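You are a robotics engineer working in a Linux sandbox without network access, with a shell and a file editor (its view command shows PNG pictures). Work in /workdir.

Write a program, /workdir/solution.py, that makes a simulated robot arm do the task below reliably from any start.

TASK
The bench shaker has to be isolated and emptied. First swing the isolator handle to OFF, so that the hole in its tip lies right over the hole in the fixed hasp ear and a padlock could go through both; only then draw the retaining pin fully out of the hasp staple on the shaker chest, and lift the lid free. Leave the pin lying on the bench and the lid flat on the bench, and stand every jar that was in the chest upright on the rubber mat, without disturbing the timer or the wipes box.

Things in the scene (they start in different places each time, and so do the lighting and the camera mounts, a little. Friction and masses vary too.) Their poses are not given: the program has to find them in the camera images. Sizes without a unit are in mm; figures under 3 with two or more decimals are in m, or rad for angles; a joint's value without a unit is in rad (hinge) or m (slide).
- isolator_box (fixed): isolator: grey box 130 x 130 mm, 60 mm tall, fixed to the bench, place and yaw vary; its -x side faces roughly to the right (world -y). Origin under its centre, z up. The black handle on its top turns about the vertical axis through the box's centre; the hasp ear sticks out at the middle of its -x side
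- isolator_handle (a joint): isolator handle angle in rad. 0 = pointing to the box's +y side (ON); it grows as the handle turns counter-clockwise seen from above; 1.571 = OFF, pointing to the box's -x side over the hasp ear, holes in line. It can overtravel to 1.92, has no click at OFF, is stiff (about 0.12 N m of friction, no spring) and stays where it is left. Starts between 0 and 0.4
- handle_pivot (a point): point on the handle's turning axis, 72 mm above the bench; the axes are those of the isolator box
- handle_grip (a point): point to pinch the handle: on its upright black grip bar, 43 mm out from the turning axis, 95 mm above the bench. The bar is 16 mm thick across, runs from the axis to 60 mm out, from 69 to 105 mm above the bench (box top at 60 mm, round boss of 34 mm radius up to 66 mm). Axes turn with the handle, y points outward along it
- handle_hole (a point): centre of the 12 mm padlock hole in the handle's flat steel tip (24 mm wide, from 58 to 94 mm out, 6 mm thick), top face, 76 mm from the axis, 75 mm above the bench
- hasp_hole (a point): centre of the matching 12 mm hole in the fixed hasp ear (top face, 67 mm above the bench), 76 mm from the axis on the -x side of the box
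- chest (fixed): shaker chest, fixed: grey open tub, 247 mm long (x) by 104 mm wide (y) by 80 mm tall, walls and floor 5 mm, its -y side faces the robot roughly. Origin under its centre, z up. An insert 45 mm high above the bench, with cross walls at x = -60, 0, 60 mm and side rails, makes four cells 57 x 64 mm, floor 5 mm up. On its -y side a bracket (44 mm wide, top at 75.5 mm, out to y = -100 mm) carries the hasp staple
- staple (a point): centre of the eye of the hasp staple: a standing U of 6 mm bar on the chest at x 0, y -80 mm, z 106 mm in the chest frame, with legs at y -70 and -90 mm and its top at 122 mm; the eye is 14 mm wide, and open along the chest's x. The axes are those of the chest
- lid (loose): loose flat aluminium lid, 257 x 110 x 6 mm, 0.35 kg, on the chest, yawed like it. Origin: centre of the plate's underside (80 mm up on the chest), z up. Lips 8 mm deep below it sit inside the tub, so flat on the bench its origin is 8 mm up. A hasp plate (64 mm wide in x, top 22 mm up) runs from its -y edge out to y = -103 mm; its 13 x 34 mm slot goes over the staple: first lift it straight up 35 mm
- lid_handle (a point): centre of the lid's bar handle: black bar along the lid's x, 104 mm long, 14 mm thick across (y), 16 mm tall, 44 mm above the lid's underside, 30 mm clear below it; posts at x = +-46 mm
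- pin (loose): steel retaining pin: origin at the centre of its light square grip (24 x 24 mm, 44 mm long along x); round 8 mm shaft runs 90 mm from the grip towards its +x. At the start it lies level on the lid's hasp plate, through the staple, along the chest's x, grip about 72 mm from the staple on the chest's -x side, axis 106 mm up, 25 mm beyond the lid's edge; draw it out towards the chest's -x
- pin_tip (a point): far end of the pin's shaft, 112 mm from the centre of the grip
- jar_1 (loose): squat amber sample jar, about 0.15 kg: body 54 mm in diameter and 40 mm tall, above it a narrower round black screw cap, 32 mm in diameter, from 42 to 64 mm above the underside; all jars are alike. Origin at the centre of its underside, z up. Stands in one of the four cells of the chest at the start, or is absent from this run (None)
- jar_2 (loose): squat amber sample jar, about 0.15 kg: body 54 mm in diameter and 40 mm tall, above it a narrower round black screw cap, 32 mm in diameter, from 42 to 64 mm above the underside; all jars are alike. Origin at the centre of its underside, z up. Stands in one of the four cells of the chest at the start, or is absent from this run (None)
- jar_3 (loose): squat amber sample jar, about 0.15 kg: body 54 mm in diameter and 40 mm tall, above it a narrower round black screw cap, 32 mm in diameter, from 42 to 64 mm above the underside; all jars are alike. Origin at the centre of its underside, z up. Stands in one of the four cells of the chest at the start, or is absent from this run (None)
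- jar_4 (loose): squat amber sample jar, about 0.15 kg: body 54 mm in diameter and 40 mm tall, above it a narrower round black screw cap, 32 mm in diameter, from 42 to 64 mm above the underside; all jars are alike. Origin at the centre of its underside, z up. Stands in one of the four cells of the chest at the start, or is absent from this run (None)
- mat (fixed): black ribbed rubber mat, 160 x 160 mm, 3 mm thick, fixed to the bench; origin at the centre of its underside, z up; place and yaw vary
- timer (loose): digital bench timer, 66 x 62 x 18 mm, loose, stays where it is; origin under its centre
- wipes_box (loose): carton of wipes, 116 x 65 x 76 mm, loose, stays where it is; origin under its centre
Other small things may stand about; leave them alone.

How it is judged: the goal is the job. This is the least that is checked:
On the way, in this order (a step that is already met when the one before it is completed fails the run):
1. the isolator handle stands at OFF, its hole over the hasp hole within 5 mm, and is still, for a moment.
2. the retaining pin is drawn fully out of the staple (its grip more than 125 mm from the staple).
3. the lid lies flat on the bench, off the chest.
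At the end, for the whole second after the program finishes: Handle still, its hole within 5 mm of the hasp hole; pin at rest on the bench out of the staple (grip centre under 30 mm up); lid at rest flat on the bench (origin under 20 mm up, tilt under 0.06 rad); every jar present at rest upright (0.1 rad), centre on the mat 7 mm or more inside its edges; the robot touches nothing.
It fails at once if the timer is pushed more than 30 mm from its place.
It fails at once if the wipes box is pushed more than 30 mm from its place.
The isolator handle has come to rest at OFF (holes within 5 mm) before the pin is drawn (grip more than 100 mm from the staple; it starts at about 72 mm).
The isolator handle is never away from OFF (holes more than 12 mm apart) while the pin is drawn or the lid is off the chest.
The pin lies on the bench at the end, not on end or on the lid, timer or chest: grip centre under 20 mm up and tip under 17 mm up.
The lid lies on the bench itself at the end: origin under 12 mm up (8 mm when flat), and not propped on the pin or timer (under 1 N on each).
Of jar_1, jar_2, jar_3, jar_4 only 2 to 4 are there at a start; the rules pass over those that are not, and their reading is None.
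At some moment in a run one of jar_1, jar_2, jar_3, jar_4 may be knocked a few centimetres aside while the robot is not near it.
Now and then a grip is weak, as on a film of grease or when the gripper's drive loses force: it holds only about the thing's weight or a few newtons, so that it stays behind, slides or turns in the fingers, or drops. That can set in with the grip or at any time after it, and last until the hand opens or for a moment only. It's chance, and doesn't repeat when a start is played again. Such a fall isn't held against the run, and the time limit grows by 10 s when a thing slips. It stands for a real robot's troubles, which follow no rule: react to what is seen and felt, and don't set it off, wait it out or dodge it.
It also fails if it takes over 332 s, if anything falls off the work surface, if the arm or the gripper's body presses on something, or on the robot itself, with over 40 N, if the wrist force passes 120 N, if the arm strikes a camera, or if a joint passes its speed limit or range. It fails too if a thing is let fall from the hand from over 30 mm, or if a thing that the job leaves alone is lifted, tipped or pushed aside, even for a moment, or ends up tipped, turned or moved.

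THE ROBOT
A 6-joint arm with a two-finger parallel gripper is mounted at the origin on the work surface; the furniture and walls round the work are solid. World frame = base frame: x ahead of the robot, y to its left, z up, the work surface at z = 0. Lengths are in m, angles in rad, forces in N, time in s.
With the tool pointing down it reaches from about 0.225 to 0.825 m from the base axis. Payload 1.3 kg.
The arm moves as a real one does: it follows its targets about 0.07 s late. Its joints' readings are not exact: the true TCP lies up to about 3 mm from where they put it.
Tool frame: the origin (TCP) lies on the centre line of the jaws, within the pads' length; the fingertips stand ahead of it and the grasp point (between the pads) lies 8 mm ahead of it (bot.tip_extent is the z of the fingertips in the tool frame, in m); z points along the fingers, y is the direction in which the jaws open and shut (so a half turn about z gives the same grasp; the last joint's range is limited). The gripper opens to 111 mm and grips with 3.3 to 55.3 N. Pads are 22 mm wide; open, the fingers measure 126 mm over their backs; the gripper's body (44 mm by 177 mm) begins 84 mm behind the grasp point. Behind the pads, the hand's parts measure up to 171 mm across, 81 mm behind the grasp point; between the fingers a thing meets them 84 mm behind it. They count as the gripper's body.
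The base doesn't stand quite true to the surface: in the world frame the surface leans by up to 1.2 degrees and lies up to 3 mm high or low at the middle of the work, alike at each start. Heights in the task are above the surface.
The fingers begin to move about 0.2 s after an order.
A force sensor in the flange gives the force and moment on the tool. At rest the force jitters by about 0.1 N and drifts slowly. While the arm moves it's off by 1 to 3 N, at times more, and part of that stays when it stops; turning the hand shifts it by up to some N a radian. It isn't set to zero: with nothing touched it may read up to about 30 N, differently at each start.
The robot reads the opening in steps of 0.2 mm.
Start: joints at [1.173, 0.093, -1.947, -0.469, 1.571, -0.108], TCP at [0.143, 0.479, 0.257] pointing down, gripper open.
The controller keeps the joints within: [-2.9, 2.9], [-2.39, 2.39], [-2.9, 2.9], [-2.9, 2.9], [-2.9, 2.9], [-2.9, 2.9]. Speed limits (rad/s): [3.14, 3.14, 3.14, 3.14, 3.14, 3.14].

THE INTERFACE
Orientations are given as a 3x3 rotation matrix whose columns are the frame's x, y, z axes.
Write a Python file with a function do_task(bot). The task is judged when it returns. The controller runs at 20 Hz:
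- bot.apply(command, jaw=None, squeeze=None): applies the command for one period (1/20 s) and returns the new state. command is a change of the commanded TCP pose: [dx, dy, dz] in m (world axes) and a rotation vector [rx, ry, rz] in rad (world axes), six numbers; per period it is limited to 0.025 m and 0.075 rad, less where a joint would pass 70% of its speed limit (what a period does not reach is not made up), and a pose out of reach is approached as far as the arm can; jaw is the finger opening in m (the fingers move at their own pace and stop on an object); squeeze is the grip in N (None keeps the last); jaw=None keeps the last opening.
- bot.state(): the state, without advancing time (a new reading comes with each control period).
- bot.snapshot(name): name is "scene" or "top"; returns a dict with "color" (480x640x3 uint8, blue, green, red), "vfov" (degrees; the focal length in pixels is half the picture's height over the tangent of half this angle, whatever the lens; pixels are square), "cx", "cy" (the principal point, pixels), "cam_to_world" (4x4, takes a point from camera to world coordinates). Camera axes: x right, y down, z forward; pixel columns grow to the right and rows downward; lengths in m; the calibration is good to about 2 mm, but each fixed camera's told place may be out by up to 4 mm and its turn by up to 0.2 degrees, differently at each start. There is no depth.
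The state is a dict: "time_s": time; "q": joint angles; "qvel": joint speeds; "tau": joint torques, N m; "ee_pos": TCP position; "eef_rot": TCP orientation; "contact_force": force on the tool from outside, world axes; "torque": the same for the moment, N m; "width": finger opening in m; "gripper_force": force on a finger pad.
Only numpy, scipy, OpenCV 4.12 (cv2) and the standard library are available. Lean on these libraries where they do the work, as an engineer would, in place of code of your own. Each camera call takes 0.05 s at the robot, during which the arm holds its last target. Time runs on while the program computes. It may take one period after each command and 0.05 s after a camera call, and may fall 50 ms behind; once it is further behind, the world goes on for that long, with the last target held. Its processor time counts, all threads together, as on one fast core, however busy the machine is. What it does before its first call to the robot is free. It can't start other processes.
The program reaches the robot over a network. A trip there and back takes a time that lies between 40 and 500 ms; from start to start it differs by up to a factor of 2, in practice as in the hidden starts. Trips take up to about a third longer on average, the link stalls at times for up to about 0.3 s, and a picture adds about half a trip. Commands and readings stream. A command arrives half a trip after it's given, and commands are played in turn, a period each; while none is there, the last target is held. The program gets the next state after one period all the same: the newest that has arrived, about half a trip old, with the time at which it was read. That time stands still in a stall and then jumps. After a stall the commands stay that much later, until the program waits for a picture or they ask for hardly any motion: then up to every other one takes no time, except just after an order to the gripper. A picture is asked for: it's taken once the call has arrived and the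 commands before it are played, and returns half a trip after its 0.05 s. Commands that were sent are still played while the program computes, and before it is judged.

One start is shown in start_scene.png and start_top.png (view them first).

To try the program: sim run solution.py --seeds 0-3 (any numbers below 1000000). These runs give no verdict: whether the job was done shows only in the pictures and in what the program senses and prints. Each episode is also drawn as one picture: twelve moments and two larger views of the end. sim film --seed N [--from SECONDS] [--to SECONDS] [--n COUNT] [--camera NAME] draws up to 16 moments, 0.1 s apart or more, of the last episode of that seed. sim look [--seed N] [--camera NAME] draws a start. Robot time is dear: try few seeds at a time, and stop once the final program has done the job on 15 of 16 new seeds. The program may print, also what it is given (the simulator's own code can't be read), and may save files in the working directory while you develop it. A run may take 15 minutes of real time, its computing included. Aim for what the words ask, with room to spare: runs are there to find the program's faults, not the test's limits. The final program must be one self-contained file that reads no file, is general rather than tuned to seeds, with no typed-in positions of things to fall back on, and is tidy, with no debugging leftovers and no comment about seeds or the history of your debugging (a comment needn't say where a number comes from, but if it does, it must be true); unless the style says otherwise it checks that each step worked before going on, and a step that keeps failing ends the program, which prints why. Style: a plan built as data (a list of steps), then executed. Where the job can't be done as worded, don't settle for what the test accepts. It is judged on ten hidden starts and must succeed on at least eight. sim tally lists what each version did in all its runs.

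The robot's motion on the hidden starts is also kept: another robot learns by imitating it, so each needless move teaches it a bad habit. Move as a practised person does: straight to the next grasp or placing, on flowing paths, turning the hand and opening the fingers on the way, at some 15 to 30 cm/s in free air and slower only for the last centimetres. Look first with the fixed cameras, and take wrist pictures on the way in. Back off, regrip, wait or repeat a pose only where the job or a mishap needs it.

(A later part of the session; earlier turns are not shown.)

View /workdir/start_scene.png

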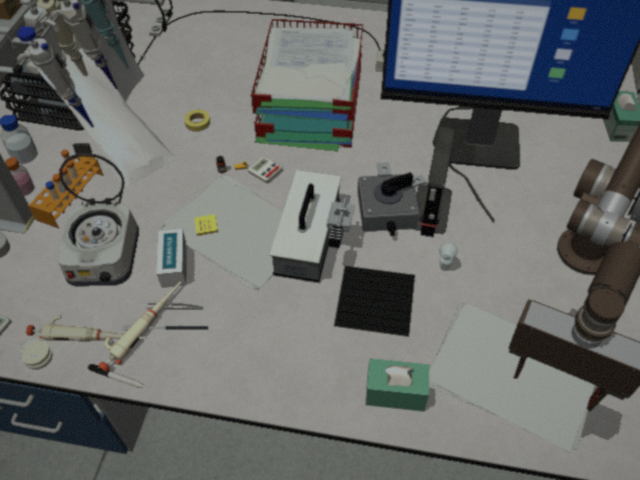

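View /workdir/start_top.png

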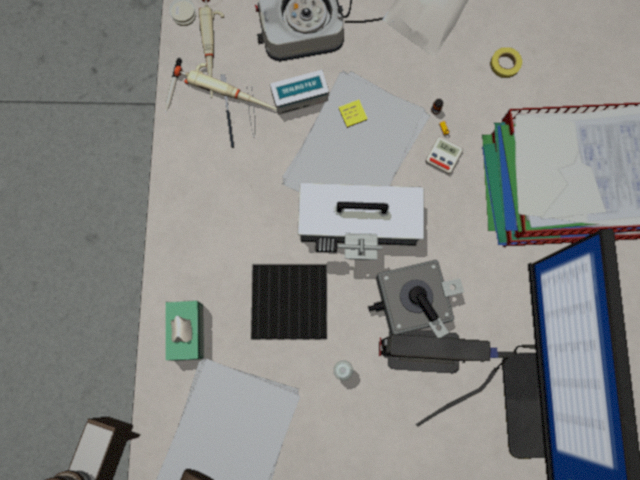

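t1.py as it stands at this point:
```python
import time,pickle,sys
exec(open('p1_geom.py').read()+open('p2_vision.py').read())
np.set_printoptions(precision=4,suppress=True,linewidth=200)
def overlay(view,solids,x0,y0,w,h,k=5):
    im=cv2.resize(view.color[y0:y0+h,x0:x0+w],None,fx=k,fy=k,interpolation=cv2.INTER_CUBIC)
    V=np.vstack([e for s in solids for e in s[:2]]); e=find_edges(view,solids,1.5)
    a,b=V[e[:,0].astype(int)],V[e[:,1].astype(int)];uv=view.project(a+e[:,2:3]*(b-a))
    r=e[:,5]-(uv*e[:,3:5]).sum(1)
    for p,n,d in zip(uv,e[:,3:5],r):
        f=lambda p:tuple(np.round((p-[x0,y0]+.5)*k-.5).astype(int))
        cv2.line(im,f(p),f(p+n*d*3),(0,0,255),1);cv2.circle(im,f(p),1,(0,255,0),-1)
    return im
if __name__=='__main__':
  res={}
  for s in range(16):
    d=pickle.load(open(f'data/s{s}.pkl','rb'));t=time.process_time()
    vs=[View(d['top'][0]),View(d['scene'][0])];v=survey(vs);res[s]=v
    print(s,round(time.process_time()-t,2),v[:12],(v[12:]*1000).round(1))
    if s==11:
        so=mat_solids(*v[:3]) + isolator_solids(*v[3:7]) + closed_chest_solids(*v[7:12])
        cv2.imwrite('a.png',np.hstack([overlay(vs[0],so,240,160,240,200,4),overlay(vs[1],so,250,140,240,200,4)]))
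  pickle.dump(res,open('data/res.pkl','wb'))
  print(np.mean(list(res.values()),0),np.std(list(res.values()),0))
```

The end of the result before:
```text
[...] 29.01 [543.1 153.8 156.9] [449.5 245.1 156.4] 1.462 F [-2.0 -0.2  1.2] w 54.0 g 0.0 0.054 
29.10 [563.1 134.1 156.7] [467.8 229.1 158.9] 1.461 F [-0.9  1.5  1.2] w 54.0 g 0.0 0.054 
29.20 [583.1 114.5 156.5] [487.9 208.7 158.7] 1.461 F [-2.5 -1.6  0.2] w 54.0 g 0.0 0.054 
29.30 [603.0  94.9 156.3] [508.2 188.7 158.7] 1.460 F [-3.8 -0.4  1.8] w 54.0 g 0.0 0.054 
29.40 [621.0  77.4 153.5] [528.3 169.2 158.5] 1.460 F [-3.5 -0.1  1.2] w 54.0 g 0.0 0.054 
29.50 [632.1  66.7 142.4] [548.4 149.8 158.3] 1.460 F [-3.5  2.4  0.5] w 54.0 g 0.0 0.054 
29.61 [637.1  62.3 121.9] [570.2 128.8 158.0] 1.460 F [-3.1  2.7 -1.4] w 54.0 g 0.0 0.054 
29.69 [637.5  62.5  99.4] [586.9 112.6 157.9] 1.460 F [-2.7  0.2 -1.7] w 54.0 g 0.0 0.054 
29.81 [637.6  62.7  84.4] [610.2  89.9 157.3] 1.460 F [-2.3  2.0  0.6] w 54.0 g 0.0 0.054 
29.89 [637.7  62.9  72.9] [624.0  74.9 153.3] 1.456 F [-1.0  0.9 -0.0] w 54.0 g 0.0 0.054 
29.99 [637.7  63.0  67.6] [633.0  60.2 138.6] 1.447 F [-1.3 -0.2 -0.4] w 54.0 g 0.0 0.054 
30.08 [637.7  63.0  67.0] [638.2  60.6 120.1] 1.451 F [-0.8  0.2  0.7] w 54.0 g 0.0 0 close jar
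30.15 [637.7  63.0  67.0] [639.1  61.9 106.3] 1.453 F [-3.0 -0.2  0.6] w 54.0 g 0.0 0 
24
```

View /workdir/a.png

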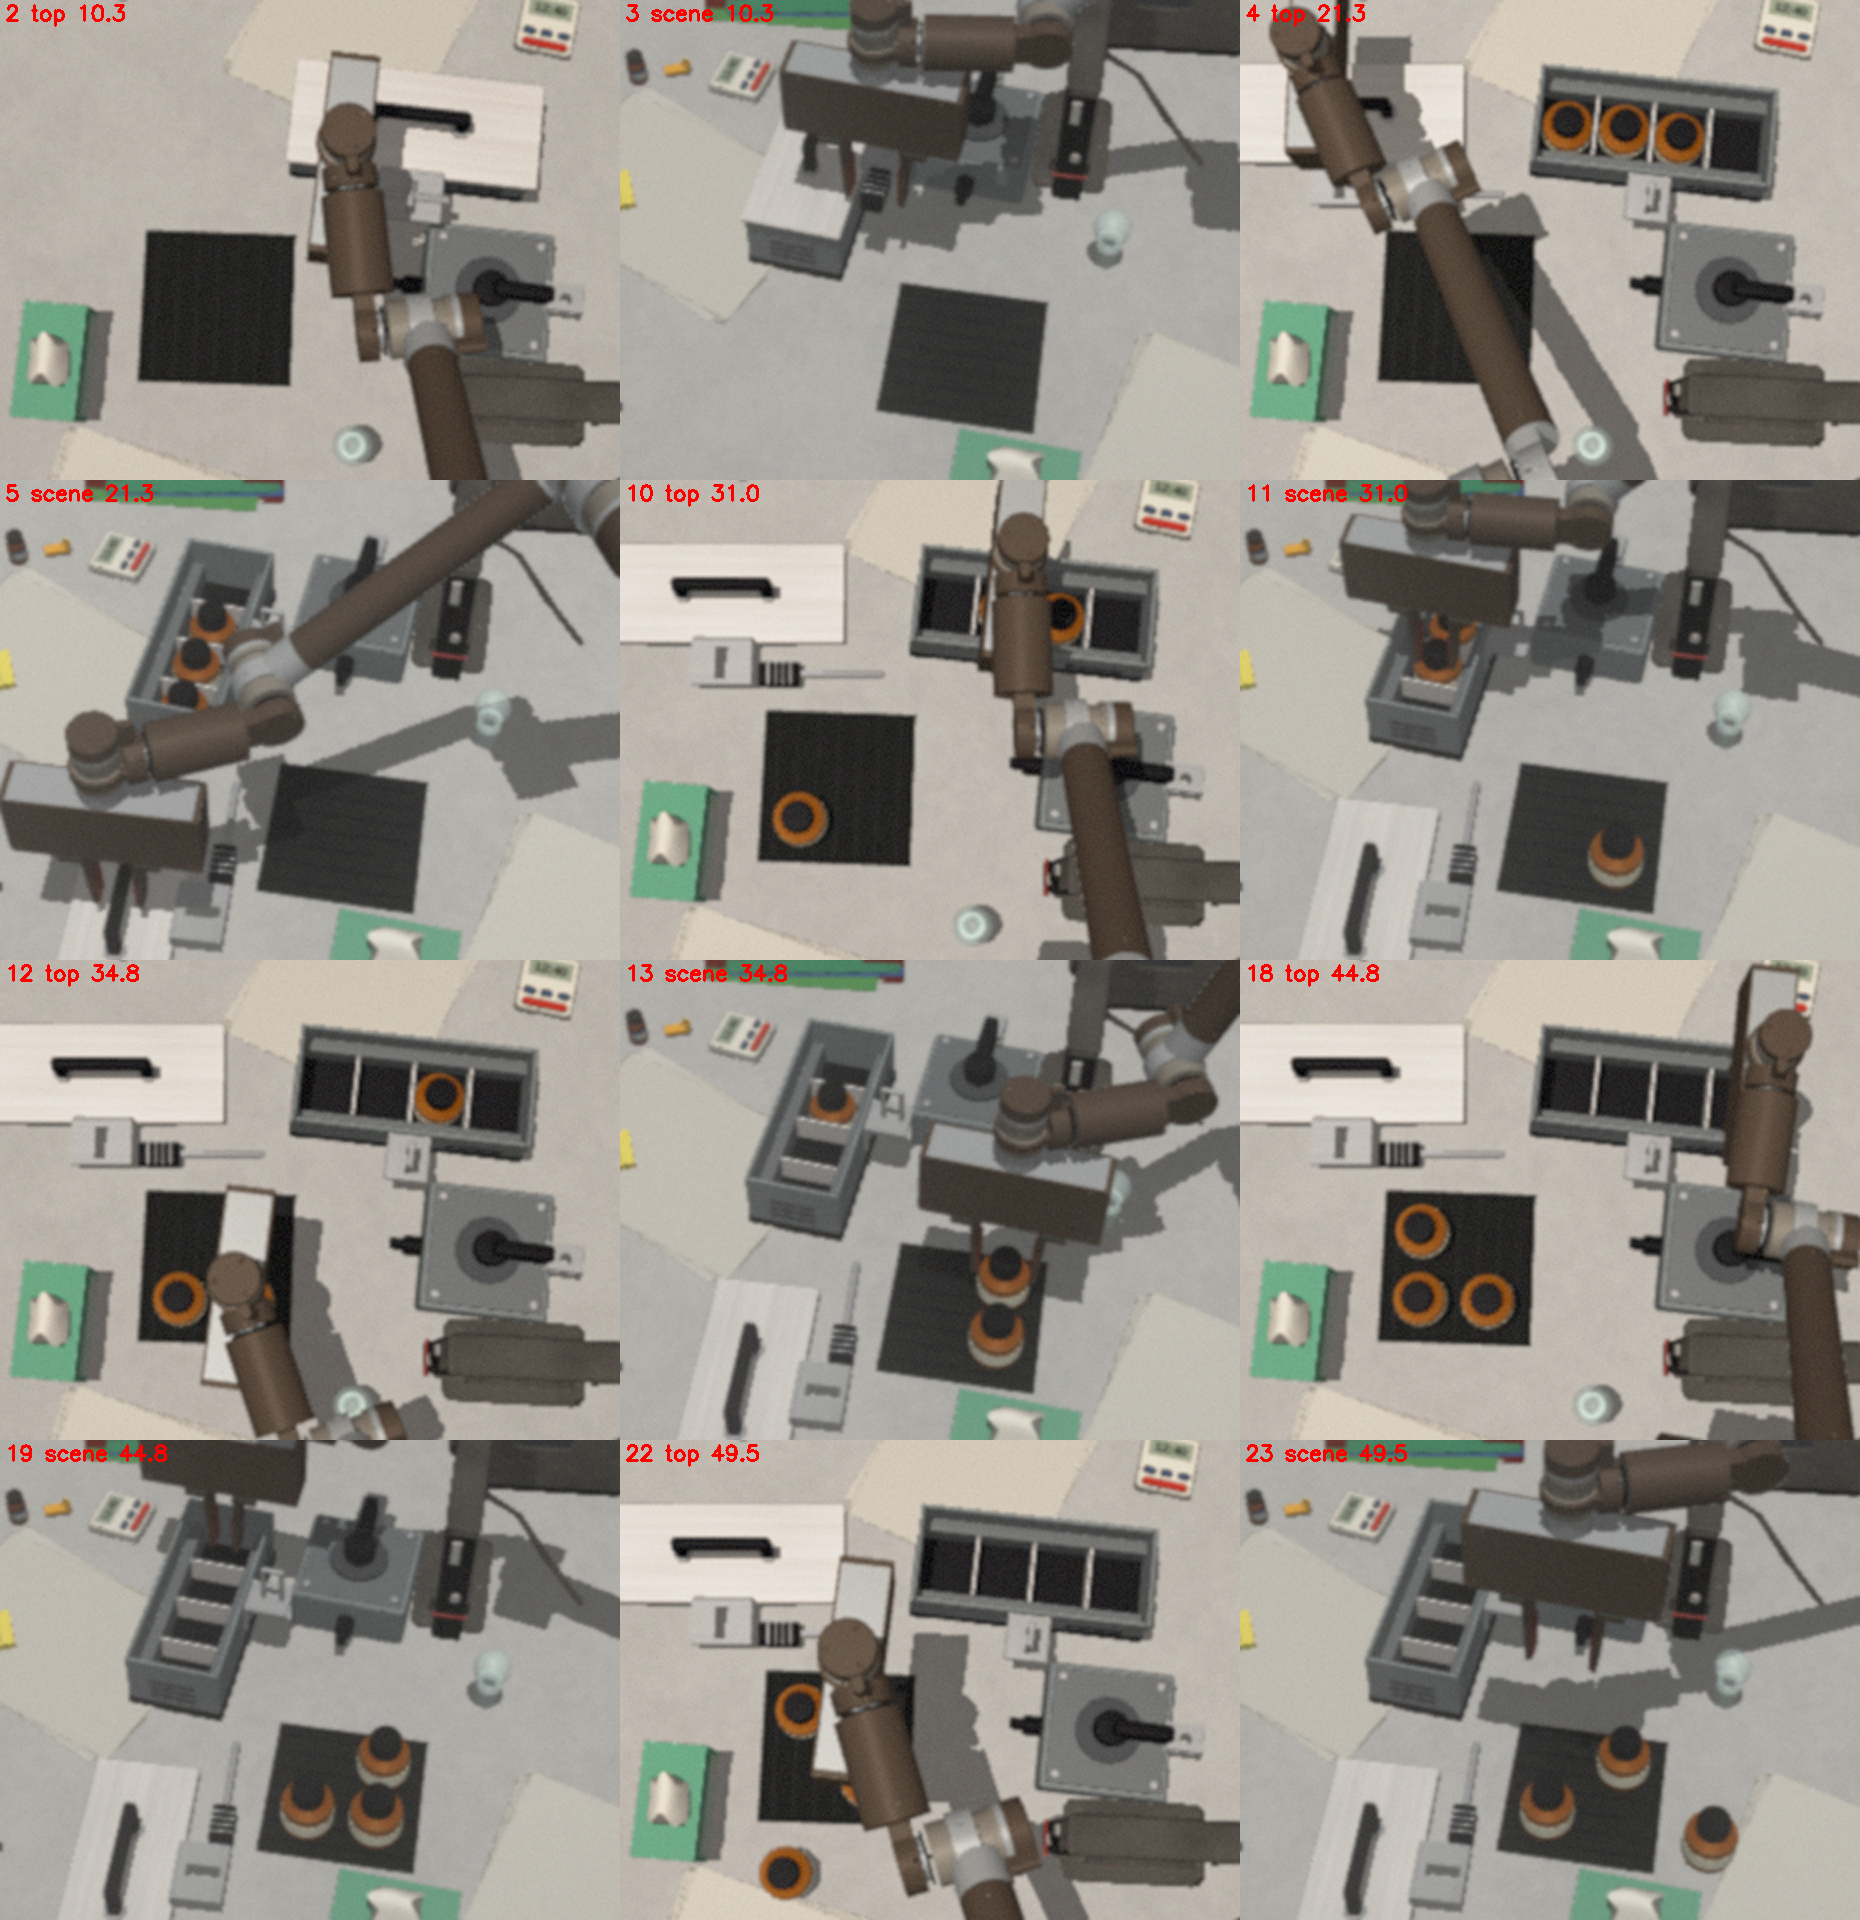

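```bash
cd /workdir; cat > t4.py <<'E'
from t1 import *
log,pics=pickle.load(open('data/run0.pkl','rb'))
vs=[View(pics[0][2]),View(pics[1][2])];v=survey(vs)
for i in (2,4,8,12,13,22):
    k=0 if pics[i][0]=='top' else 1
    w=View(pics[i][2],v[12+6*k:18+6*k]);print(i,fit([w],lambda p:isolator_solids(*v[3:6],p[0]),[np.pi/2],[0.2],(4,3,2,1.5))-np.pi/2)
w=View(pics[12][2],v[12:18])
def rect(view,T,z,hx,hy,r=0.0004):
    X,Y=np.meshgrid(np.arange(-hx,hx-1e-9,r),np.arange(hy,-hy+1e-9,-r))
    uv=view.project(carry(T,np.stack([X,Y,0*X+z],-1))).astype(np.float32)
    return cv2.remap(view.color,uv[...,0],uv[...,1],cv2.INTER_CUBIC)
a=rect(w,frame(v[3],v[4],0,v[5]),0.075,0.12,0.12);cv2.line(a,(0,300),(600,300),(0,0,255))
def amber(c):
    c=c.astype(np.float32);b,g,r=cv2.split(c);return (r-b)/(r+b+20)
b=cv2.resize(pics[19][2]['color'][250:350,310:410],None,fx=6,fy=6,interpolation=cv2.INTER_CUBIC)
c=cv2.resize(pics[18][2]['color'][250:350,220:320],None,fx=6,fy=6,interpolation=cv2.INTER_CUBIC)
row2=np.hstack([np.clip(amber(pics[i][2]['color'])*400,0,255)[:,20:620] for i in (4,22,23)]).astype(np.uint8)
cv2.imwrite('a.png',np.vstack([np.hstack([a,b,c]),cv2.cvtColor(row2,cv2.COLOR_GRAY2BGR)]))
print(pics[18][2]['color'][285,240:275]); print(pics[18][2]['color'][300,420:440:4])
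E
python3 t4.py
```

View /workdir/a.png

```text
2 [-0.0316]
4 [-0.0323]
8 [-0.0322]
12 [-0.0309]
13 [-0.0033]
22 [-0.0166]
[[173 180 189]
 [140 148 151]
 [ 90  94  95]
 [ 42  45  44]
 [ 29  34  33]
 [ 33  35  37]
 [ 34  40  49]
 [ 43  66 100]
 [ 45  93 147]
 [ 41 101 164]
 [ 35  88 157]
 [ 30  75 129]
 [ 45  56  81]
 [ 44  43  46]
 [ 45  43  46]
 [ 40  40  40]
 [ 43  43  47]
 [ 42  43  44]
 [ 38  40  41]
 [ 42  44  43]
 [ 42  43  44]
 [ 41  43  42]
 [ 44  44  46]
 [ 40  39  44]
 [ 36  33  34]
 [ 38  36  37]
 [ 27  30  38]
 [ 19  44  81]
 [ 19  69 122]
 [ 28  78 145]
 [ 15  77 143]
 [ 21  76 139]
 [ 38  78 127]
 [ 64  85 110]
 [ 61  71  82]]
[[27 26 30]
 [42 42 43]
 [39 40 40]
 [33 30 30]
 [27 28 26]]
```

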